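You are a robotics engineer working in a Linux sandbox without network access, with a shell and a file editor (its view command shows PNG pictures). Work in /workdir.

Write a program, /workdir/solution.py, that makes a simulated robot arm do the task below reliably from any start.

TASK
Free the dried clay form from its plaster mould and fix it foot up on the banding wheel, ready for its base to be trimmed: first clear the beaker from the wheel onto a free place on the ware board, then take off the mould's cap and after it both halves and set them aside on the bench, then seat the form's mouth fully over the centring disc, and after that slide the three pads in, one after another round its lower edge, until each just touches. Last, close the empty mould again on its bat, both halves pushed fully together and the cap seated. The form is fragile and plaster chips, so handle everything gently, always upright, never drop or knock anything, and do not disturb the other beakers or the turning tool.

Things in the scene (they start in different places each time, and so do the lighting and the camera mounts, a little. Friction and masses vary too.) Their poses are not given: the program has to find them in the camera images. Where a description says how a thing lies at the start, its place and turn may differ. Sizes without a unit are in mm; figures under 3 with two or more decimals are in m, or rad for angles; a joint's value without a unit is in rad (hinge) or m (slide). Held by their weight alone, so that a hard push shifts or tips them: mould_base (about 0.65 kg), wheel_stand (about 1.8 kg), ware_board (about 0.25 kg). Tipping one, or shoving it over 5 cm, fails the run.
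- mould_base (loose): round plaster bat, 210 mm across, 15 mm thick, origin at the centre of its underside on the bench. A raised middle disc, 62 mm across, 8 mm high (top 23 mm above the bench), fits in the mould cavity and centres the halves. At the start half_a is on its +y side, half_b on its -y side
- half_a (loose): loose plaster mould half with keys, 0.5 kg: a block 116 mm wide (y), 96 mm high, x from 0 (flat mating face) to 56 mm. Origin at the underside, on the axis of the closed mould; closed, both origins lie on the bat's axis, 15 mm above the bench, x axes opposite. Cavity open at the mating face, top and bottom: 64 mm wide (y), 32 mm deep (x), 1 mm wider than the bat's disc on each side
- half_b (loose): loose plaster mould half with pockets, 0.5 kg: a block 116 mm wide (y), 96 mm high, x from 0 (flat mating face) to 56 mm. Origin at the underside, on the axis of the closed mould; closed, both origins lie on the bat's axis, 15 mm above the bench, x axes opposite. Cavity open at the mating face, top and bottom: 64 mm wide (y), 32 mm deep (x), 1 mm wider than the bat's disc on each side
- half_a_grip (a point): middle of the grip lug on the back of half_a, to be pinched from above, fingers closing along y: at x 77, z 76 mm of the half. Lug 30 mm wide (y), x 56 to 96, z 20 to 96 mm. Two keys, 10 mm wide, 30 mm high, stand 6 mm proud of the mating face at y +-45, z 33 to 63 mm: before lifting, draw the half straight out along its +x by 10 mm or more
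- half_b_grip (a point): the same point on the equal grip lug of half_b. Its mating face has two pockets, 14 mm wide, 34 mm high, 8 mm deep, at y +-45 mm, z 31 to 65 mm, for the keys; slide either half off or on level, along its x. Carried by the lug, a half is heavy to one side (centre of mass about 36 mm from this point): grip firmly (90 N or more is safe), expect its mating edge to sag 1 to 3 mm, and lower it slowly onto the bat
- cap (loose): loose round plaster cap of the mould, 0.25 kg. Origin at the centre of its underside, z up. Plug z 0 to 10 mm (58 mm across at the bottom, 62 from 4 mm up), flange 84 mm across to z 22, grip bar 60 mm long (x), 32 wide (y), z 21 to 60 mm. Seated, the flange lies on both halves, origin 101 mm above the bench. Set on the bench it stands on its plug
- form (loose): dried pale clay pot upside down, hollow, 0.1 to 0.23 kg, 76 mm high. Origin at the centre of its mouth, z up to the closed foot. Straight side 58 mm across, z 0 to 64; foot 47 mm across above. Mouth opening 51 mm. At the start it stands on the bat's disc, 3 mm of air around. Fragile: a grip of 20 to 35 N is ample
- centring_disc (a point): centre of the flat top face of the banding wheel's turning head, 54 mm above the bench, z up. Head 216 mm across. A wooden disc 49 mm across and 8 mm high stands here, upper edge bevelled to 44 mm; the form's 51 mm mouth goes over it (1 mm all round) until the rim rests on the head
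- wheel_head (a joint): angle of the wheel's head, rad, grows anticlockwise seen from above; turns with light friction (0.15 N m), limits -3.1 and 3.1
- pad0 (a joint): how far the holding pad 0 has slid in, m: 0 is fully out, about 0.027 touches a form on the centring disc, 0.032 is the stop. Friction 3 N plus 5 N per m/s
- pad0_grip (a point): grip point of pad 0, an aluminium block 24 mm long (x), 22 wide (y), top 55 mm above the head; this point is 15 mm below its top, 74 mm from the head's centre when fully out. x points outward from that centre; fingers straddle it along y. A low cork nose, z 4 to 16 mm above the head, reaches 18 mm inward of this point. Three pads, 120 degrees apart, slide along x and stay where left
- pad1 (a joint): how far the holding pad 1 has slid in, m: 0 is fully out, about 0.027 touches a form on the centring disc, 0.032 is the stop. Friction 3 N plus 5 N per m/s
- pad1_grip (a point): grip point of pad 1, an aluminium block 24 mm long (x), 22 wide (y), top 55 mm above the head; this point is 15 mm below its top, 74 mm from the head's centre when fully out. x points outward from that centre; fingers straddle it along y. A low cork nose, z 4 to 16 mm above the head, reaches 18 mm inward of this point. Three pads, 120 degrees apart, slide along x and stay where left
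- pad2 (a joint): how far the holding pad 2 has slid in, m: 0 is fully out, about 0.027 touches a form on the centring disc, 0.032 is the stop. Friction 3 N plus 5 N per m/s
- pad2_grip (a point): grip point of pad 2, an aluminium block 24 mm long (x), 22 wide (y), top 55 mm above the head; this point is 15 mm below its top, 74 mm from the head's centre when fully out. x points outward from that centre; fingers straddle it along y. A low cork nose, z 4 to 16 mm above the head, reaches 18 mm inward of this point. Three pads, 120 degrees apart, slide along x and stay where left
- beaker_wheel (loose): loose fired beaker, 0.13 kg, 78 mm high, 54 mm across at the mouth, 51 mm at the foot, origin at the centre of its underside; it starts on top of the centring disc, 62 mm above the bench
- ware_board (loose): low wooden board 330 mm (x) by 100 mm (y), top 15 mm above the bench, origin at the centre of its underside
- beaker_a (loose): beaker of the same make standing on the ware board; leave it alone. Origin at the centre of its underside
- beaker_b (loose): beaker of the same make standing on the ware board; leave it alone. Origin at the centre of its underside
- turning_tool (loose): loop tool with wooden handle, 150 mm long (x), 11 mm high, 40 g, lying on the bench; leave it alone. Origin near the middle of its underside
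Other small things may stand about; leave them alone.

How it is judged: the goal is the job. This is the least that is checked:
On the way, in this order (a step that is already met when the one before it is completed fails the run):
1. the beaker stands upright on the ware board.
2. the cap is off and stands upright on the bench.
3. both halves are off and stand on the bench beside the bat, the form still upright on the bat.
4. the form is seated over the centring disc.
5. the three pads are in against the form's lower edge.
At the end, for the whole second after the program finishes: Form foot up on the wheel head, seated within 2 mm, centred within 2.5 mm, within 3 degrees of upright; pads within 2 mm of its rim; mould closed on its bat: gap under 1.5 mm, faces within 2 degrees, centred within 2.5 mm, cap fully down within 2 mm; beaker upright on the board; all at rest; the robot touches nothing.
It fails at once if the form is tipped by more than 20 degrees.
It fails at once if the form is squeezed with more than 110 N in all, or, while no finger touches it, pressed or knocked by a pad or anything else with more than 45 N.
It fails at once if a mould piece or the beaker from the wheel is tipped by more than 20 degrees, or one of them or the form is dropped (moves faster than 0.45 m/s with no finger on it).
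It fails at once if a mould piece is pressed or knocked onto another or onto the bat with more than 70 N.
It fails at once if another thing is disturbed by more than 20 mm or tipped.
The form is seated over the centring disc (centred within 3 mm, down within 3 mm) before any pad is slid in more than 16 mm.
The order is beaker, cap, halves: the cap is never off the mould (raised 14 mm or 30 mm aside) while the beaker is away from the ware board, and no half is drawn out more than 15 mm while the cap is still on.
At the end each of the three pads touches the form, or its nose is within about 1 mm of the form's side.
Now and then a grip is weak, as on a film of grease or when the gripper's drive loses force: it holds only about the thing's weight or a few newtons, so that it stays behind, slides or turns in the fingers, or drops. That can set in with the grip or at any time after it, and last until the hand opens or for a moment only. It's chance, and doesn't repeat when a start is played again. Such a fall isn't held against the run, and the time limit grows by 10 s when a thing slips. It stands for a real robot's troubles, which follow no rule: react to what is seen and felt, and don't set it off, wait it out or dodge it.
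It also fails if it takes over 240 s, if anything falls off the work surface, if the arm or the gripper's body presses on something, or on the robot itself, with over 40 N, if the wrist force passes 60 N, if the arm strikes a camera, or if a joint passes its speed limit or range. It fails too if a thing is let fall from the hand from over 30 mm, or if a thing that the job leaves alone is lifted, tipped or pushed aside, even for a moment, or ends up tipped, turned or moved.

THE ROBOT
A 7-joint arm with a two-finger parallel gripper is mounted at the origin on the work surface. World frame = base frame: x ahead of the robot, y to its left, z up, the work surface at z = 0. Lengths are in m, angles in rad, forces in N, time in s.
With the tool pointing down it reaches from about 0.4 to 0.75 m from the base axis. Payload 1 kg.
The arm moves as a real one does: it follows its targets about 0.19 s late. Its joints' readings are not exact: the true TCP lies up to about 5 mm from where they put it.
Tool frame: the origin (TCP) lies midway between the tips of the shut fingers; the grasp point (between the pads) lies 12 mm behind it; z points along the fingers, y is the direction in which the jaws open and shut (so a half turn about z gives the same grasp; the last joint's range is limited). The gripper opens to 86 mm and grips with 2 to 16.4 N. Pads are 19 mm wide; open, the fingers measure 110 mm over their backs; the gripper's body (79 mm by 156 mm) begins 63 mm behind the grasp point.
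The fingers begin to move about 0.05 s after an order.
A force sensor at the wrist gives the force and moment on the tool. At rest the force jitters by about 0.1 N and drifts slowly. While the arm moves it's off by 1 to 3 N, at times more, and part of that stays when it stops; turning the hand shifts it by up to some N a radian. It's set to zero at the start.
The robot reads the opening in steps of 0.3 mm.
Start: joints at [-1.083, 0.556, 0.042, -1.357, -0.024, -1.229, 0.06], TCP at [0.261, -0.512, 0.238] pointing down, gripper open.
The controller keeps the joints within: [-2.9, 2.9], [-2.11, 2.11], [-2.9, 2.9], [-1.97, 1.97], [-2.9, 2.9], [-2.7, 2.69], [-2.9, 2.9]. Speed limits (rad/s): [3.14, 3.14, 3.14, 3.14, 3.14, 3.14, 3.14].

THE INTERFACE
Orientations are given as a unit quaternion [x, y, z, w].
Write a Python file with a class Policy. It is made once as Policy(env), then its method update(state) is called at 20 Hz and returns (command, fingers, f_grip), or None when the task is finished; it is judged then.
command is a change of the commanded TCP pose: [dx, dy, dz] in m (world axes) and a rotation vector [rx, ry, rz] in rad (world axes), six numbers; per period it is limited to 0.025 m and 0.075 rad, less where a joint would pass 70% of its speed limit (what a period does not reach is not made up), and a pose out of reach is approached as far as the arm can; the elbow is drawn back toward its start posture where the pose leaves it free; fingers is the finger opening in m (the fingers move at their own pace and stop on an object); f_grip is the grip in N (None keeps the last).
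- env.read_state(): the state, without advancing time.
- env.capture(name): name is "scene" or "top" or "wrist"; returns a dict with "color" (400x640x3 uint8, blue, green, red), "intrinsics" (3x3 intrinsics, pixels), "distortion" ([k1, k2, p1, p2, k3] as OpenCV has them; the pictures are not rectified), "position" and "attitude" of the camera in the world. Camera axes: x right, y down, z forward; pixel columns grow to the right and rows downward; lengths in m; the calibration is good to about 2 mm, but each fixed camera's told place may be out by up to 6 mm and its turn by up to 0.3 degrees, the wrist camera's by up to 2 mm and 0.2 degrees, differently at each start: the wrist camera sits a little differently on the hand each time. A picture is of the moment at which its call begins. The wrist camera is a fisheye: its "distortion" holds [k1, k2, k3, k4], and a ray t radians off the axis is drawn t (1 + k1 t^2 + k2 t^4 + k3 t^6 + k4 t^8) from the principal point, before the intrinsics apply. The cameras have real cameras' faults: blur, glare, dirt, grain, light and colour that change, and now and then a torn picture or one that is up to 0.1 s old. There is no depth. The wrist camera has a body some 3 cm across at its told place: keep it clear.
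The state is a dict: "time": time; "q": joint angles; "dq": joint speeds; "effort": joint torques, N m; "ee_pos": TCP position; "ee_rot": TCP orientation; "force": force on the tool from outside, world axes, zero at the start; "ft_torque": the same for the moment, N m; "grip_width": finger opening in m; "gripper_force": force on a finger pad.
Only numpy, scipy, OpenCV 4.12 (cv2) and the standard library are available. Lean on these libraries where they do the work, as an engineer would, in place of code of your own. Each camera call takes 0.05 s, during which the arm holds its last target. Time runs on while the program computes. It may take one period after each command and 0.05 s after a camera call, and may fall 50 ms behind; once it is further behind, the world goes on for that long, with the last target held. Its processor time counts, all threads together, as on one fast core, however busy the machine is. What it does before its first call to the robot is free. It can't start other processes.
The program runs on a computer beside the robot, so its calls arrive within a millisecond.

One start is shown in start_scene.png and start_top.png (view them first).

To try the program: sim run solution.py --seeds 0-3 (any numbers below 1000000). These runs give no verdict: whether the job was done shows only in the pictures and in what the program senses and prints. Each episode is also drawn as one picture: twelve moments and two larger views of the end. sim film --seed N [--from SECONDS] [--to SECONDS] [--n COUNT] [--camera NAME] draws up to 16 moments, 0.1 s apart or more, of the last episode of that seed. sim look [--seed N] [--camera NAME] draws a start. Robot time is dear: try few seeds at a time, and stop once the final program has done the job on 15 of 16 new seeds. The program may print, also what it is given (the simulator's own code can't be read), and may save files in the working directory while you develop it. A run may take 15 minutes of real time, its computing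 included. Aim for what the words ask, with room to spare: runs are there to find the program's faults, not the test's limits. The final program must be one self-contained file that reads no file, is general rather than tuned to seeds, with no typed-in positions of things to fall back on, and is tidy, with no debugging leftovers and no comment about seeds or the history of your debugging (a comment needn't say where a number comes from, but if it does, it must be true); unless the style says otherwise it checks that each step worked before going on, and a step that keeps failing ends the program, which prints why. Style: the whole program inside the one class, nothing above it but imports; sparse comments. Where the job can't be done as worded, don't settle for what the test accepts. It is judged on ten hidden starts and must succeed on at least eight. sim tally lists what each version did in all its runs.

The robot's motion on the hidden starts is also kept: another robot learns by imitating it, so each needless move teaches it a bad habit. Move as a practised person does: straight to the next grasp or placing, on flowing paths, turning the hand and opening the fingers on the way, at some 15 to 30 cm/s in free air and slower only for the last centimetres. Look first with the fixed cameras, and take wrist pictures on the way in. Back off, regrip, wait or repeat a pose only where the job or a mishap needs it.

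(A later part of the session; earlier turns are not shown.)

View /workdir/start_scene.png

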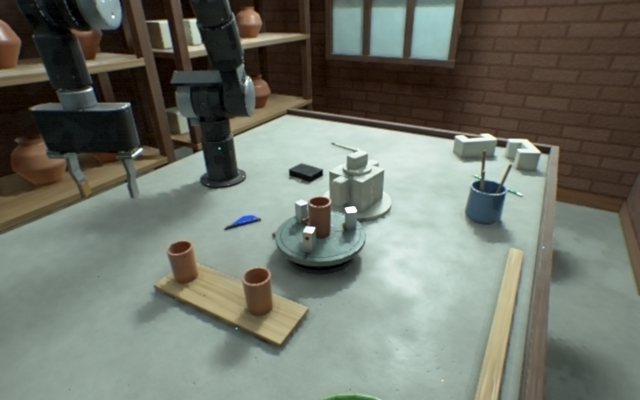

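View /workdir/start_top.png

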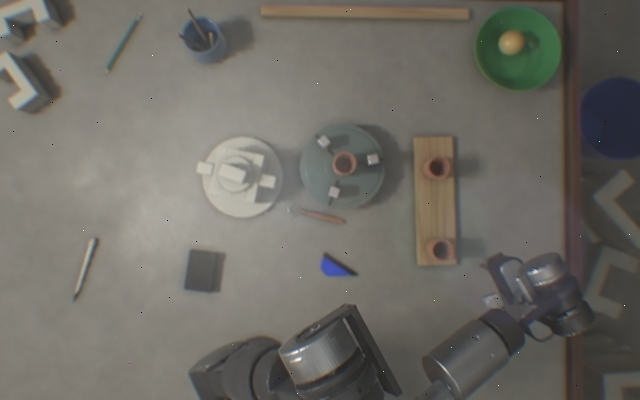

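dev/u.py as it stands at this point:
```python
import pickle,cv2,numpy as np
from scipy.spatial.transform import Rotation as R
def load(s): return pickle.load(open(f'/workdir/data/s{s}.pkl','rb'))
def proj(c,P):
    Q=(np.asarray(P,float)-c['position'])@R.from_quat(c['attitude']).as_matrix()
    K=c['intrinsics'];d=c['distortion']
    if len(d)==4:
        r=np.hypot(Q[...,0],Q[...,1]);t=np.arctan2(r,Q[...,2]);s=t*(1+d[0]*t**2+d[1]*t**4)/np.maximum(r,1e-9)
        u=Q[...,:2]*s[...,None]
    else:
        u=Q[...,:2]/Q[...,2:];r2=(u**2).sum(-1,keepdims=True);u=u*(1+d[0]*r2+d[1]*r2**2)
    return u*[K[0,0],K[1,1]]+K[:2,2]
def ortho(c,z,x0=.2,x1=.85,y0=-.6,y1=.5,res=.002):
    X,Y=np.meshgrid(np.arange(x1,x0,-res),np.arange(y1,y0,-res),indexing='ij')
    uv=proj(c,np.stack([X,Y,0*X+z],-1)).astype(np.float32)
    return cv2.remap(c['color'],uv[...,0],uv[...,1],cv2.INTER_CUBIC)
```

```bash
cd /workdir; cat > dev/ex1.py <<'E'
import numpy as np, pickle
from scipy.spatial.transform import Rotation as R
class Policy:
    def __init__(s, env):
        s.env=env; s.g=None; s.log=[]; s.pics=[]; s.w=0.086
    def rot(s,yaw): return R.from_euler('z',yaw)*R.from_euler('x',np.pi)
    def go(s,p,yaw,T):
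        p0,r0=s.p.copy(),s.r; dr=(s.rot(yaw)*r0.inv()).as_rotvec(); n=int(T*20)
        for i in range(1,n+1):
            u=i/n;u=u**3*(10-15*u+6*u*u)
            yield p0+u*(np.array(p)-p0), R.from_rotvec(dr*u)*r0
    def wait(s,T):
        for i in range(int(T*20)): yield s.p,s.r
    def snap(s,n='wrist'):
        st=s.env.read_state(); c=s.env.capture(n); c['st']=st; c['name']=n; s.pics.append(c)
    def run(s):
        yield from s.go([.483,-.275,.2],-.5,1.8); yield from s.wait(1); s.snap()
        yield from s.go([.483,-.275,.16],-.5,.6); yield from s.wait(.6); s.snap()
        yield from s.go([.483,-.275,.16],1.0,2); yield from s.wait(.6); s.snap()
        for k,x in enumerate(s.go([.545,-.05,.23],1.57,1.6)):
            if k%6==5: s.snap()
            yield x
        yield from s.wait(.6); s.snap()
        yield from s.go([.545,.0525,.18],1.57,1); yield from s.wait(.6); s.snap()
        yield from s.go([.545,.13,.18],-1.57,4); yield from s.wait(.6); s.snap(); s.snap('scene')
        for w in (.06,.03,0):
            s.w=w; yield from s.wait(.8); s.snap()
        for d in ([.001,0,0],[0,.001,0],[0,0,.001],[-.001,0,0],[0,-.001,0],[0,0,-.001]):
            yield s.p+d,s.r
            yield from s.wait(.6)
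    def update(s, st):
        if s.g is None:
            s.p=st['ee_pos'].copy(); s.r=R.from_quat(st['ee_rot']); s.g=s.run()
        s.log.append(dict(st,cp=s.p.copy(),cr=s.r.as_quat()))
        try: p,r=next(s.g)
        except StopIteration:
            pickle.dump((s.log,s.pics),open('/workdir/data/ex1.pkl','wb')); return None
        c=np.r_[p-s.p,(r*s.r.inv()).as_rotvec()]; s.p,s.r=p,r
        return c,s.w,10
E
sim run dev/ex1.py --seeds 0; cd dev; python3 - <<'E'
from u import *
log,pics=pickle.load(open('../data/ex1.pkl','rb'))
np.set_printoptions(suppress=True,linewidth=200,precision=2)
for i,l in enumerate(log):
    if i%4==0 or i>len(log)-80: print('%.2f'%l['time'],l['cp']*1e3,(l['ee_pos']-l['cp'])*1e3,np.degrees((R.from_quat(l['ee_rot'])*R.from_quat(l['cr']).inv()).as_rotvec()),l['force'],l['ft_torque'],'%.1f'%(l['grip_width']*1e3),'%.2f'%l['q'][6])
ims=[p['color'] for p in pics]; print(len(ims))
ims+= [ims[0]*0]*(-len(ims)%3)
cv2.imwrite('../pics/a.png',np.vstack([np.hstack(ims[i:i+3]) for i in range(0,len(ims),3)]))
E
```

View /workdir/pics/a.png

```text
seed 0: ran (23.35 s)
  peaks (forces smoothed over 0.04 s; joint_speed as a share of its limit): {'wrist_N': 1.0, 'joint_speed': 0.45}
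seed 0 drawn, picture: /workdir/pics/film_21_0.png
1 run
0.00 [ 260.17 -508.75  235.47] [0. 0. 0.] [0. 0. 0.] [0. 0. 0.] [-0. -0. -0.] 85.6 0.06
0.20 [ 262.74 -506.06  235.06] [-2.49 -2.64  0.5 ] [-0.   -0.   -0.39] [-0.22  0.09 -0.16] [-0.01 -0.01 -0.  ] 85.6 0.06
0.40 [ 277.2  -490.89  232.76] [-12.81 -16.95   4.8 ] [-0.4  -0.2  -2.19] [-0.35 -0.57  0.52] [-0.04 -0.   -0.  ] 85.6 0.06
0.60 [ 306.94 -459.69  228.03] [-26.49 -31.13   7.18] [-0.45 -0.09 -4.24] [-1.25 -0.52 -0.08] [-0.03  0.05 -0.01] 85.6 0.06
0.80 [ 348.57 -416.03  221.4 ] [-35.14 -41.77   9.1 ] [-0.4  -0.18 -5.58] [-1.27  0.05 -0.64] [-0.01  0.04  0.01] 85.6 0.06
1.00 [ 394.61 -367.73  214.07] [-39.03 -46.5   10.15] [-0.37 -0.26 -6.16] [-1.02  0.24 -0.73] [0.02 0.05 0.  ] 85.6 0.07
1.20 [ 436.23 -324.06  207.44] [-35.56 -42.84   9.8 ] [-0.32 -0.33 -5.63] [-0.59  0.92 -0.6 ] [0.01 0.05 0.01] 85.6 0.08
1.40 [ 465.97 -292.86  202.71] [-25.32 -32.03  12.17] [-0.55 -0.71 -4.03] [-1.54  1.34 -0.29] [0.04 0.05 0.01] 85.6 0.09
1.60 [ 480.43 -277.7   200.41] [-15.09 -15.88   8.18] [-0.36 -0.41 -1.97] [-2.12  1.23 -0.16] [0.07 0.08 0.01] 85.6 0.10
1.80 [ 483. -275.  200.] [-3.64 -6.57  4.39] [-0.34 -0.38 -0.51] [-2.24  0.04 -0.4 ] [0.02 0.07 0.01] 85.6 0.10
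2.00 [ 483. -275.  200.] [ 1.36 -2.74  3.15] [-0.37 -0.39  0.14] [-1.89  0.38 -0.3 ] [0.04 0.07 0.01] 85.6 0.10
2.20 [ 483. -275.  200.] [ 0.66 -4.03  3.05] [-0.4  -0.37 -0.01] [-2.48  0.03 -0.47] [0.02 0.08 0.02] 85.6 0.09
2.40 [ 483. -275.  200.] [ 0.8  -3.88  3.02] [-0.38 -0.39 -0.02] [-2.48  0.09 -0.49] [0.01 0.09 0.02] 85.6 0.09
2.60 [ 483. -275.  200.] [ 0.93 -3.77  3.01] [-0.37 -0.41 -0.02] [-2.4   0.   -0.48] [0.01 0.08 0.01] 85.6 0.08
2.80 [ 483. -275.  200.] [ 0.99 -3.78  3.01] [-0.37 -0.43 -0.02] [-2.28 -0.02 -0.52] [0.02 0.08 0.02] 85.6 0.08
3.05 [ 483.  -275.   191.6] [ 0.58 -3.66 10.91] [-0.34 -0.35 -0.03] [-2.07 -0.12 -0.12] [0.02 0.08 0.  ] 85.6 0.07
3.25 [ 483.  -275.   168.4] [ 3.4  -5.19 24.28] [-0.53 -0.72 -0.04] [-2.12 -0.34  0.66] [0.01 0.07 0.01] 85.6 0.07
3.45 [ 483. -275.  160.] [ 0.95 -3.7  10.71] [-0.29 -0.32 -0.03] [-2.57 -0.06 -0.09] [0.   0.09 0.  ] 85.6 0.07
3.65 [ 483. -275.  160.] [ 0.94 -3.8   4.23] [-0.34 -0.38 -0.03] [-2.38 -0.14 -0.49] [0.01 0.08 0.02] 85.6 0.07
3.85 [ 483. -275.  160.] [ 0.83 -3.74  3.44] [-0.36 -0.4  -0.03] [-2.28 -0.19 -0.22] [-0.    0.08  0.02] 85.6 0.06
4.05 [ 483. -275.  160.] [ 0.23 -3.43  2.81] [-0.32 -0.33 -0.03] [-2.36  0.03 -0.22] [0.02 0.09 0.02] 85.6 0.06
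4.30 [ 483. -275.  160.] [-0.35 -3.12  2.29] [-0.28 -0.26 -0.68] [-2.13 -0.01 -0.21] [0.01 0.08 0.02] 85.6 0.06
4.50 [ 483. -275.  160.] [-0.43 -3.11  2.24] [-0.27 -0.26 -3.56] [-2.23 -0.2  -0.16] [0.01 0.08 0.01] 85.6 0.03
4.70 [ 483. -275.  160.] [ 0.8  -3.32  1.84] [-0.21 -0.34 -7.79] [-2.8  -0.58  0.02] [0.01 0.09 0.02] 85.6 -0.05
4.90 [ 483. -275.  160.] [ 1.15 -3.2  -0.58] [ -0.01  -0.2  -11.59] [-3.03 -0.82 -0.28] [-0.    0.12  0.02] 85.6 -0.19
5.10 [ 483. -275.  160.] [ 1.23 -3.39 -0.45] [  0.11  -0.25 -13.97] [-4.46 -1.13 -0.69] [-0.02  0.14  0.03] 85.6 -0.41
5.30 [ 483. -275.  160.] [ 1.31 -3.61 -0.45] [  0.25  -0.28 -14.28] [-3.72 -2.28 -0.5 ] [-0.05  0.13  0.04] 85.6 -0.65
5.50 [ 483. -275.  160.] [ 1.78 -3.94 -0.44] [  0.36  -0.37 -12.43] [-4.91 -3.45 -0.17] [-0.09  0.15  0.04] 85.6 -0.89
5.70 [ 483. -275.  160.] [ 1.92 -4.08 -0.42] [ 0.45 -0.37 -8.89] [-4.43 -4.18  0.01] [-0.12  0.15  0.06] 85.6 -1.10
5.90 [ 483. -275.  160.] [ 1.92 -4.1  -0.4 ] [ 0.5  -0.35 -4.71] [-4.4  -5.11  0.21] [-0.14  0.16  0.06] 85.6 -1.24
6.10 [ 483. -275.  160.] [ 1.64 -3.94 -0.39] [ 0.51 -0.3  -1.28] [-4.22 -4.34 -0.2 ] [-0.14  0.16  0.06] 85.6 -1.31
6.30 [ 483. -275.  160.] [-0.47 -3.43  0.49] [ 0.48 -0.16 -0.19] [-4.32 -5.05 -0.07] [-0.15  0.13  0.06] 85.6 -1.34
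6.50 [ 483. -275.  160.] [-0.11 -3.45  2.27] [ 0.39 -0.29 -0.04] [-4.54 -4.85 -0.04] [-0.15  0.15  0.07] 85.6 -1.35
6.70 [ 483. -275.  160.] [ 0.62 -3.68  4.06] [ 0.29 -0.44 -0.02] [-4.05 -4.61 -0.06] [-0.14  0.15  0.05] 85.6 -1.36
6.95 [ 484.   -271.39  161.12] [ 0.09 -7.39  4.5 ] [ 0.19 -0.58 -0.51] [-4.51 -4.76 -0.08] [-0.15  0.15  0.06] 85.6 -1.37
7.20 [ 489.42 -251.71  167.25] [ -3.33 -19.82  -1.36] [ 0.32 -0.41 -2.32] [-4.38 -4.98 -0.13] [-0.16  0.15  0.07] 85.6 -1.38
7.45 [ 500.06 -213.08  179.26] [ -5.43 -30.8   -5.97] [ 0.37 -0.28 -3.89] [-4.36 -4.15 -0.01] [-0.13  0.15  0.06] 85.6 -1.40
7.65 [ 514.  -162.5  195. ] [-11.67 -48.55 -10.56] [ 0.36 -0.19 -6.48] [-4.93 -6.39 -0.46] [-0.2   0.15  0.07] 85.6 -1.42
7.90 [ 527.94 -111.92  210.74] [-11.37 -42.41 -10.28] [ 0.64 -0.06 -5.95] [-3.64 -5.55  0.39] [-0.21  0.13  0.06] 85.6 -1.45
8.15 [538.58 -73.29 222.75] [ -8.75 -26.86  -6.9 ] [ 0.73  0.16 -3.78] [-3.93 -6.06 -0.06] [-0.13  0.11  0.07] 85.6 -1.48
8.35 [544.   -53.61 228.88] [ -5.58 -21.64  -3.53] [ 0.53  0.05 -2.7 ] [-3.66 -7.24  0.23] [-0.21  0.09  0.07] 85.6 -1.49
8.60 [545. -50. 230.] [ 0.   -5.6   2.15] [ 0.52 -0.15 -0.3 ] [-2.9  -7.   -0.46] [-0.2   0.11  0.07] 85.6 -1.51
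8.80 [545. -50. 230.] [ 0.84 -4.11  4.53] [ 0.38 -0.29  0.04] [-2.87 -6.69 -0.31] [-0.21  0.11  0.06] 85.6 -1.52
9.00 [545. -50. 230.] [ 1.08 -3.75  5.68] [ 0.4  -0.4   0.02] [-3.14 -6.73  0.22] [-0.2   0.12  0.08] 85.6 -1.52
9.20 [545. -50. 230.] [ 0.76 -3.73  3.74] [ 0.47 -0.2  -0.02] [-3.08 -6.76 -0.13] [-0.21  0.11  0.07] 85.6 -1.53
9.45 [545.   -44.06 227.1 ] [ 0.48 -9.39  5.83] [ 0.47 -0.1  -0.06] [-3.04 -6.76  0.14] [-0.21  0.12  0.07] 85.6 -1.54
9.65 [545.   -17.46 214.13] [  3.38 -26.86  16.06] [ 0.44 -0.47 -0.07] [-2.31 -7.79  0.58] [-0.23  0.09  0.08] 85.6 -1.52
9.85 [545.    19.96 195.87] [  2.25 -35.07  19.49] [ 0.52 -0.25  0.03] [-3.21 -6.76  0.28] [-0.21  0.12  0.07] 85.6 -1.48
10.05 [545.    46.56 182.9 ] [  2.22 -25.89  15.5 ] [ 0.58 -0.22  0.19] [-3.09 -5.44 -0.4 ] [-0.19  0.11  0.07] 85.6 -1.41
10.25 [545.   52.5 180. ] [ 1.3  -9.02  6.73] [ 0.57 -0.13  0.21] [-3.59 -5.98 -0.24] [-0.17  0.11  0.07] 85.6 -1.38
10.45 [545.   52.5 180. ] [ 0.84 -4.93  3.67] [ 0.48 -0.13 -0.02] [-3.07 -6.28 -0.22] [-0.2   0.11  0.08] 85.6 -1.37
10.65 [545.   52.5 180. ] [-0.44 -4.47  2.45] [ 0.46  0.01 -0.19] [-2.84 -6.7   0.16] [-0.2   0.11  0.07] 85.6 -1.37
10.85 [545.   52.5 180. ] [-1.54 -4.18  1.62] [ 0.45  0.14 -0.1 ] [-3.37 -6.63 -0.12] [-0.2   0.13  0.06] 85.6 -1.38
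11.10 [545.    52.59 180.  ] [ 0.22 -3.85  2.67] [ 0.49 -0.08  0.13] [-3.06 -6.78 -0.33] [-0.21  0.11  0.08] 85.6 -1.38
11.30 [545.    53.16 180.  ] [ 0.66 -4.17  2.89] [ 0.49 -0.14  1.23] [-3.35 -6.72 -0.26] [-0.2   0.11  0.09] 85.6 -1.38
11.50 [545.    54.56 180.  ] [ 0.85 -4.83  2.96] [ 0.49 -0.19  2.74] [-3.25 -6.55 -0.76] [-0.19  0.11  0.07] 85.6 -1.36
11.70 [545.    56.99 180.  ] [ 0.97 -5.67  2.97] [ 0.48 -0.25  4.78] [-3.36 -6.65  0.02] [-0.2   0.12  0.06] 85.6 -1.30
11.90 [545.    60.52 180.  ] [ 1.07 -6.56  2.94] [ 0.46 -0.32  7.07] [-3.09 -6.37 -0.19] [-0.19  0.12  0.06] 85.6 -1.21
12.10 [545.    65.14 180.  ] [ 1.11 -7.44  2.89] [ 0.42 -0.39  9.34] [-3.93 -5.69 -0.35] [-0.17  0.15  0.06] 85.6 -1.07
12.30 [545.    70.73 180.  ] [ 1.09 -8.21  2.83] [ 0.35 -0.46 11.4 ] [-4.44 -4.79 -0.36] [-0.16  0.16  0.06] 85.6 -0.89
12.50 [545.   77.1 180. ] [ 1.07 -8.79  2.75] [ 0.26 -0.52 13.11] [-4.5  -3.5  -0.25] [-0.12  0.15  0.06] 85.6 -0.68
12.70 [545.    84.03 180.  ] [ 1.05 -9.15  2.66] [ 0.14 -0.55 14.35] [-4.62 -3.84 -0.07] [-0.09  0.16  0.05] 85.6 -0.43
12.90 [545.    91.25 180.  ] [ 1.03 -9.26  2.56] [ 0.   -0.55 15.04] [-4.41 -2.21 -0.52] [-0.05  0.15  0.03] 85.6 -0.17
13.10 [545.    98.47 180.  ] [ 1.01 -9.1   2.44] [-0.13 -0.5  15.14] [-3.44 -0.61 -0.48] [-0.03  0.12  0.02] 85.6 0.11
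13.30 [545.  105.4 180. ] [ 0.99 -8.69  2.33] [-0.25 -0.42 14.64] [-2.29 -0.55 -0.54] [0.   0.11 0.02] 85.6 0.39
13.50 [545.   111.77 180.  ] [ 0.98 -8.06  2.23] [-0.34 -0.31 13.58] [-2.16  0.37 -0.18] [0.02 0.06 0.01] 85.6 0.66
13.70 [545.   117.36 180.  ] [ 0.97 -7.24  2.13] [-0.39 -0.2  12.01] [-0.99  0.03 -0.28] [0.01 0.03 0.01] 85.6 0.91
13.90 [545.   121.98 180.  ] [ 0.96 -6.28  2.06] [-0.42 -0.1  10.05] [-0.74 -0.13 -0.01] [ 0.04  0.02 -0.01] 85.6 1.12
14.10 [545.   125.51 180.  ] [ 0.95 -5.26  2.  ] [-0.43 -0.01  7.83] [0.31 0.24 0.58] [ 0.02 -0.02 -0.01] 85.6 1.31
14.30 [545.   127.94 180.  ] [ 0.95 -4.3   2.  ] [-0.43  0.05  5.52] [ 1.    0.02 -0.06] [ 0.01 -0.03  0.  ] 85.6 1.45
14.50 [545.   129.34 180.  ] [ 1.03 -5.49  2.25] [-0.45  0.05  2.94] [ 1.35 -0.31  0.21] [-0.01 -0.04 -0.  ] 85.6 1.55
14.70 [545.   129.91 180.  ] [ 0.76 -1.85  0.28] [-0.58  0.26  1.51] [ 1.55 -0.14 -0.36] [ 0.02 -0.04  0.01] 85.6 1.62
14.90 [545. 130. 180.] [ 1.91 -2.4   2.49] [-0.55  0.09  0.42] [ 1.48 -0.76 -0.02] [-0.   -0.06 -0.01] 85.6 1.65
15.10 [545. 130. 180.] [ 1.08 -3.49  2.98] [-0.5   0.11  0.01] [ 1.51 -0.42  0.09] [-0.01 -0.05  0.01] 85.6 1.67
15.30 [545. 130. 180.] [ 0.82 -3.8   3.1 ] [-0.49  0.11 -0.05] [ 1.49 -0.7  -0.03] [-0.01 -0.05 -0.02] 85.6 1.69
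15.50 [545. 130. 180.] [ 0.71 -3.81  3.08] [-0.49  0.12 -0.05] [ 1.48 -0.78 -0.07] [-0.01 -0.03 -0.  ] 85.6 1.70
15.80 [545. 130. 180.] [ 0.65 -3.67  2.98] [-0.5   0.13 -0.04] [ 1.57 -0.54 -0.23] [-0.02 -0.04 -0.01] 66.2 1.71
16.00 [545. 130. 180.] [ 0.66 -3.72  3.03] [-0.5   0.12 -0.04] [ 1.62 -0.51 -0.11] [-0.   -0.05 -0.01] 60.1 1.72
16.20 [545. 130. 180.] [ 0.66 -3.74  3.05] [-0.49  0.12 -0.04] [ 1.57 -0.54 -0.19] [ 0.   -0.04  0.  ] 60.1 1.73
16.40 [545. 130. 180.] [ 0.66 -3.74  3.04] [-0.49  0.12 -0.04] [ 1.45 -0.56 -0.18] [-0.02 -0.04 -0.01] 60.1 1.74
16.65 [545. 130. 180.] [ 0.66 -3.7   3.02] [-0.49  0.12 -0.04] [ 1.52 -0.45 -0.17] [-0.01 -0.06  0.01] 40.3 1.75
16.85 [545. 130. 180.] [ 0.66 -3.72  3.03] [-0.5   0.12 -0.04] [ 1.51 -0.4  -0.15] [-0.01 -0.04  0.  ] 30.2 1.75
17.05 [545. 130. 180.] [ 0.66 -3.72  3.04] [-0.49  0.12 -0.04] [ 1.58 -0.56 -0.2 ] [-0.01 -0.05 -0.  ] 29.9 1.76
17.25 [545. 130. 180.] [ 0.66 -3.72  3.04] [-0.49  0.12 -0.04] [ 1.39 -0.44 -0.2 ] [-0.   -0.05  0.01] 29.9 1.77
17.50 [545. 130. 180.] [ 0.67 -3.69  3.02] [-0.49  0.12 -0.03] [ 1.45 -0.68 -0.26] [-0.02 -0.06 -0.  ] 10.2 1.78
17.70 [545. 130. 180.] [ 0.66 -3.7   3.03] [-0.5   0.12 -0.03] [ 1.49 -0.66 -0.35] [-0.   -0.04  0.  ] 0.6 1.78
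17.90 [545. 130. 180.] [ 0.67 -3.71  3.03] [-0.49  0.12 -0.03] [ 1.43 -0.61 -0.28] [-0.02 -0.04 -0.01] 0.6 1.79
18.10 [545. 130. 180.] [ 0.66 -3.71  3.03] [-0.49  0.12 -0.03] [ 1.53 -0.68 -0.34] [-0.01 -0.05 -0.01] 0.6 1.79
18.20 [546. 130. 180.] [-0.34 -3.71  3.04] [-0.49  0.12 -0.03] [ 1.45 -0.65 -0.39] [-0.   -0.04 -0.  ] 0.6 1.79
18.25 [546. 130. 180.] [-0.29 -3.71  3.07] [-0.49  0.13 -0.03] [ 1.16 -0.8  -0.33] [-0.01 -0.03  0.01] 0.6 1.79
18.30 [546. 130. 180.] [ 0.04 -3.66  3.03] [-0.49  0.11 -0.03] [ 1.96 -0.71 -0.14] [-0.   -0.07 -0.01] 0.6 1.79
18.35 [546. 130. 180.] [ 0.07 -3.74  2.82] [-0.5   0.13 -0.03] [ 1.59 -0.84 -0.3 ] [-0.01 -0.05 -0.01] 0.6 1.80
18.40 [546. 130. 180.] [ 0.26 -3.77  2.73] [-0.5   0.14 -0.04] [ 1.66 -0.8  -0.31] [-0.02 -0.04 -0.  ] 0.6 1.80
18.45 [546. 130. 180.] [ 0.54 -3.74  2.85] [-0.5   0.11 -0.04] [ 1.54 -0.84 -0.1 ] [-0.02 -0.06  0.  ] 0.6 1.80
18.50 [546. 130. 180.] [ 0.69 -3.7   2.98] [-0.49  0.1  -0.04] [ 1.51 -0.9  -0.03] [-0.02 -0.05  0.01] 0.6 1.80
18.55 [546. 130. 180.] [ 0.93 -3.61  3.14] [-0.48  0.08 -0.03] [ 1.6  -0.65  0.13] [-0.02 -0.06 -0.01] 0.6 1.80
18.60 [546. 130. 180.] [ 1.1  -3.57  3.26] [-0.48  0.06 -0.03] [ 1.66 -0.62  0.18] [-0.01 -0.07 -0.01] 0.6 1.80
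18.65 [546. 130. 180.] [ 0.85 -3.65  3.2 ] [-0.49  0.09 -0.03] [ 1.48 -0.54 -0.2 ] [-0.01 -0.04 -0.01] 0.6 1.80
18.70 [546. 130. 180.] [ 0.69 -3.68  3.06] [-0.49  0.12 -0.03] [ 1.64 -0.64 -0.18] [-0.01 -0.04 -0.  ] 0.6 1.80
18.75 [546. 130. 180.] [ 0.62 -3.71  3.02] [-0.5   0.13 -0.03] [ 1.5  -0.63 -0.14] [-0.01 -0.05 -0.  ] 0.6 1.80
18.80 [546. 130. 180.] [ 0.58 -3.71  3.03] [-0.5   0.14 -0.03] [ 1.5  -0.55 -0.25] [-0.01 -0.04 -0.01] 0.6 1.80
18.85 [546. 131. 180.] [ 0.56 -4.72  3.05] [-0.5   0.14 -0.03] [ 1.54 -0.59 -0.12] [-0.01 -0.05  0.01] 0.6 1.81
18.90 [546. 131. 180.] [ 0.52 -4.72  3.05] [-0.51  0.15 -0.05] [ 1.6  -0.71 -0.22] [-0.02 -0.05 -0.  ] 0.6 1.81
18.95 [546. 131. 180.] [ 0.54 -4.55  3.06] [-0.51  0.15 -0.05] [ 1.7  -0.67 -0.26] [-0.02 -0.05 -0.  ] 0.6 1.81
19.00 [546. 131. 180.] [ 0.6  -4.14  3.04] [-0.5   0.13 -0.04] [ 1.52 -0.94 -0.24] [-0.01 -0.05 -0.  ] 0.6 1.81
19.05 [546. 131. 180.] [ 0.64 -3.77  3.02] [-0.49  0.12 -0.02] [ 1.82 -0.72 -0.15] [-0.   -0.06 -0.  ] 0.6 1.81
19.10 [546. 131. 180.] [ 0.6  -3.66  3.01] [-0.49  0.13 -0.02] [ 1.77 -0.67 -0.14] [-0.   -0.05 -0.  ] 0.6 1.81
19.15 [546. 131. 180.] [ 0.63 -3.71  3.02] [-0.49  0.13 -0.02] [ 1.8  -0.76 -0.15] [-0.01 -0.04 -0.01] 0.6 1.81
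19.20 [546. 131. 180.] [ 0.65 -3.77  3.03] [-0.5   0.12 -0.03] [ 1.7  -0.72 -0.11] [-0.01 -0.06  0.01] 0.6 1.81
19.25 [546. 131. 180.] [ 0.65 -3.76  3.03] [-0.5   0.12 -0.03] [ 1.66 -0.61 -0.14] [-0.01 -0.05 -0.01] 0.6 1.81
19.30 [546. 131. 180.] [ 0.65 -3.72  3.03] [-0.5   0.12 -0.03] [ 1.57 -0.62 -0.18] [-0.   -0.04  0.  ] 0.6 1.81
19.35 [546. 131. 180.] [ 0.65 -3.7   3.03] [-0.49  0.12 -0.03] [ 1.63 -0.63 -0.23] [-0.02 -0.05 -0.01] 0.6 1.82
19.40 [546. 131. 180.] [ 0.66 -3.7   3.03] [-0.49  0.12 -0.03] [ 1.56 -0.75 -0.23] [-0.01 -0.06  0.  ] 0.6 1.82
19.45 [546. 131. 180.] [ 0.66 -3.72  3.03] [-0.49  0.12 -0.03] [ 1.57 -0.63 -0.13] [-0.02 -0.05  0.  ] 0.6 1.82
19.50 [546. 131. 181.] [ 0.66 -3.72  2.03] [-0.5   0.12 -0.03] [ 1.62 -0.64 -0.18] [ 0.   -0.06 -0.01] 0.6 1.82
19.55 [546. 131. 181.] [ 0.65 -3.71  2.06] [-0.49  0.12 -0.04] [ 1.63 -0.65 -0.36] [-0.01 -0.04  0.01] 0.6 1.82
19.60 [546. 131. 181.] [ 0.78 -3.66  2.28] [-0.49  0.1  -0.03] [ 1.81 -0.44 -0.29] [ 0.   -0.05 -0.  ] 0.6 1.82
19.65 [546. 131. 181.] [ 1.   -3.62  2.63] [-0.48  0.06 -0.03] [ 1.68 -0.34  0.1 ] [ 0.   -0.05 -0.  ] 0.6 1.82
19.70 [546. 131. 181.] [ 1.14 -3.59  2.87] [-0.47  0.03 -0.03] [ 1.68 -0.55 -0.06] [ 0.   -0.06 -0.01] 0.6 1.82
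19.75 [546. 131. 181.] [ 1.17 -3.58  2.96] [-0.47  0.03 -0.03] [ 1.57 -0.53  0.08] [-0.01 -0.05 -0.  ] 0.6 1.82
19.80 [546. 131. 181.] [ 1.14 -3.58  2.98] [-0.47  0.03 -0.03] [ 1.62 -0.36  0.09] [-0.   -0.05  0.  ] 0.6 1.82
19.85 [546. 131. 181.] [ 1.12 -3.57  2.99] [-0.47  0.03 -0.03] [ 1.56 -0.52  0.03] [-0.   -0.05  0.01] 0.6 1.82
19.90 [546. 131. 181.] [ 1.11 -3.57  2.99] [-0.47  0.04 -0.03] [ 1.5  -0.48  0.04] [-0.01 -0.05 -0.  ] 0.6 1.82
19.95 [546. 131. 181.] [ 1.1  -3.58  3.  ] [-0.47  0.04 -0.03] [ 1.56 -0.56  0.12] [-0.01 -0.05 -0.  ] 0.6 1.82
20.00 [546. 131. 181.] [ 1.08 -3.58  3.  ] [-0.47  0.04 -0.03] [ 1.64 -0.46  0.08] [-0.01 -0.04  0.  ] 0.6 1.82
20.05 [546. 131. 181.] [ 1.05 -3.59  3.01] [-0.48  0.05 -0.03] [ 1.65 -0.5  -0.04] [ 0.   -0.06 -0.  ] 0.6 1.83
20.10 [546. 131. 181.] [ 0.87 -3.63  3.01] [-0.48  0.08 -0.03] [ 1.63 -0.51  0.05] [ 0.   -0.06  0.  ] 0.6 1.83
20.15 [545. 131. 181.] [ 1.82 -3.65  3.01] [-0.49  0.09 -0.03] [ 1.72 -0.48  0.11] [ 0.   -0.05  0.01] 0.6 1.83
20.20 [545. 131. 181.] [ 1.75 -3.67  2.99] [-0.49  0.09 -0.03] [ 1.84 -0.46  0.13] [ 0.   -0.06 -0.  ] 0.6 1.83
20.25 [545. 131. 181.] [ 1.25 -3.76  2.97] [-0.5   0.13 -0.04] [ 1.52 -0.54 -0.18] [-0.   -0.05 -0.01] 0.6 1.83
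20.30 [545. 131. 181.] [ 0.87 -3.75  3.01] [-0.5   0.16 -0.03] [ 1.55 -0.52 -0.02] [-0.01 -0.05 -0.01] 0.6 1.83
20.35 [545. 131. 181.] [ 0.66 -3.71  3.06] [-0.5   0.16 -0.03] [ 1.57 -0.6  -0.07] [-0.   -0.06 -0.  ] 0.6 1.83
20.40 [545. 131. 181.] [ 0.5  -3.72  3.08] [-0.51  0.17 -0.03] [ 1.55 -0.67 -0.01] [-0.01 -0.05  0.01] 0.6 1.83
20.45 [545. 131. 181.] [ 0.41 -3.76  3.07] [-0.51  0.18 -0.03] [ 1.69 -0.64 -0.14] [-0.02 -0.06 -0.  ] 0.6 1.83
20.50 [545. 131. 181.] [ 0.33 -3.78  3.05] [-0.51  0.19 -0.03] [ 1.81 -0.7  -0.17] [-0.02 -0.06 -0.01] 0.6 1.83
20.55 [545. 131. 181.] [ 0.29 -3.8   3.04] [-0.51  0.2  -0.03] [ 1.77 -0.7  -0.19] [-0.02 -0.06 -0.  ] 0.6 1.83
20.60 [545. 131. 181.] [ 0.25 -3.8   3.03] [-0.52  0.2  -0.03] [ 1.9  -0.68 -0.14] [-0.01 -0.06 -0.  ] 0.6 1.83
20.65 [545. 131. 181.] [ 0.22 -3.8   3.03] [-0.52  0.21 -0.03] [ 1.86 -0.62 -0.16] [-0.01 -0.06 -0.01] 0.6 1.83
20.70 [545. 131. 181.] [ 0.28 -3.79  3.01] [-0.51  0.19 -0.03] [ 1.89 -0.58 -0.3 ] [-0.01 -0.06  0.01] 0.6 1.83
20.75 [545. 131. 181.] [ 0.43 -3.76  3.02] [-0.51  0.17 -0.03] [ 1.82 -0.57 -0.09] [-0.01 -0.06  0.  ] 0.6 1.83
20.80 [545. 130. 181.] [ 0.46 -2.74  3.03] [-0.5   0.16 -0.03] [ 1.81 -0.58 -0.04] [-0.01 -0.05 -0.  ] 0.6 1.83
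20.85 [545. 130. 181.] [ 0.5  -2.74  3.01] [-0.5   0.15 -0.02] [ 1.78 -0.57  0.1 ] [ 0.   -0.07 -0.01] 0.6 1.83
20.90 [545. 130. 181.] [ 0.51 -2.91  3.  ] [-0.49  0.15 -0.02] [ 1.72 -0.49 -0.21] [ 0.01 -0.05 -0.01] 0.6 1.83
20.95 [545. 130. 181.] [ 0.54 -3.29  3.02] [-0.5   0.14 -0.03] [ 1.6  -0.53 -0.14] [-0.01 -0.06  0.01] 0.6 1.83
21.00 [545. 130. 181.] [ 0.6  -3.63  3.04] [-0.51  0.14 -0.03] [ 1.55 -0.63 -0.01] [-0.01 -0.05 -0.  ] 0.6 1.83
21.05 [545. 130. 181.] [ 0.62 -3.74  3.04] [-0.5   0.13 -0.05] [ 1.63 -0.55 -0.08] [-0.   -0.05  0.01] 0.6 1.83
21.10 [545. 130. 181.] [ 0.62 -3.69  3.03] [-0.5   0.13 -0.04] [ 1.67 -0.45 -0.02] [ 0.01 -0.05 -0.  ] 0.6 1.83
21.15 [545. 130. 181.] [ 0.62 -3.62  3.03] [-0.49  0.13 -0.04] [ 1.72 -0.4  -0.08] [ 0.01 -0.05  0.  ] 0.6 1.83
21.20 [545. 130. 181.] [ 0.63 -3.63  3.02] [-0.49  0.13 -0.03] [ 1.64 -0.42 -0.01] [-0.01 -0.06 -0.01] 0.6 1.83
21.25 [545. 130. 181.] [ 0.64 -3.67  3.02] [-0.49  0.13 -0.03] [ 1.7  -0.5  -0.06] [-0.01 -0.05  0.  ] 0.6 1.83
21.30 [545. 130. 181.] [ 0.64 -3.69  3.02] [-0.5   0.13 -0.03] [ 1.66 -0.35 -0.03] [ 0.   -0.06  0.  ] 0.6 1.84
21.35 [545. 130. 181.] [ 0.65 -3.68  3.03] [-0.49  0.12 -0.03] [ 1.63 -0.51 -0.03] [-0.01 -0.05  0.01] 0.6 1.84
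21.40 [545. 130. 181.] [ 0.65 -3.67  3.02] [-0.49  0.12 -0.03] [ 1.69 -0.36  0.  ] [-0.   -0.05  0.01] 0.6 1.84
21.45 [545. 130. 180.] [ 0.65 -3.67  4.02] [-0.49  0.12 -0.03] [ 1.74 -0.45 -0.  ] [-0.01 -0.05  0.01] 0.6 1.84
21.50 [545. 130. 180.] [ 0.71 -3.66  3.98] [-0.49  0.11 -0.03] [ 1.66 -0.4  -0.05] [-0.   -0.05 -0.  ] 0.6 1.84
21.55 [545. 130. 180.] [ 0.75 -3.66  3.78] [-0.49  0.1  -0.03] [ 1.53 -0.25 -0.05] [ 0.01 -0.06  0.  ] 0.6 1.84
21.60 [545. 130. 180.] [ 0.64 -3.67  3.5 ] [-0.49  0.12 -0.03] [ 1.83 -0.47 -0.18] [ 0.   -0.05 -0.  ] 0.6 1.84
21.65 [545. 130. 180.] [ 0.61 -3.68  3.37] [-0.49  0.12 -0.03] [ 1.7  -0.31 -0.22] [-0.01 -0.05  0.01] 0.6 1.84
21.70 [545. 130. 180.] [ 0.66 -3.67  3.29] [-0.49  0.11 -0.03] [ 1.64 -0.52 -0.23] [-0.   -0.06  0.  ] 0.6 1.84
21.75 [545. 130. 180.] [ 0.68 -3.68  3.18] [-0.49  0.11 -0.03] [ 1.75 -0.13 -0.24] [-0.   -0.06  0.01] 0.6 1.84
21.80 [545. 130. 180.] [ 0.64 -3.68  3.06] [-0.49  0.12 -0.03] [ 1.82 -0.33 -0.17] [-0.01 -0.05  0.01] 0.6 1.84
21.85 [545. 130. 180.] [ 0.64 -3.69  2.99] [-0.5   0.13 -0.03] [ 1.89 -0.37 -0.05] [ 0.   -0.05  0.  ] 0.6 1.84
21.90 [545. 130. 180.] [ 0.65 -3.69  2.92] [-0.5   0.13 -0.03] [ 1.74 -0.35 -0.07] [ 0.01 -0.05 -0.  ] 0.6 1.84
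21.95 [545. 130. 180.] [ 0.63 -3.69  2.83] [-0.5   0.14 -0.03] [ 1.71 -0.37 -0.1 ] [-0.01 -0.05  0.01] 0.6 1.84
22.00 [545. 130. 180.] [ 0.61 -3.69  2.75] [-0.5   0.15 -0.03] [ 1.62 -0.31 -0.02] [-0.01 -0.05 -0.  ] 0.6 1.84
22.05 [545. 130. 180.] [ 0.61 -3.7   2.68] [-0.5   0.15 -0.03] [ 1.63 -0.36 -0.01] [ 0.01 -0.06  0.01] 0.6 1.84
15
```

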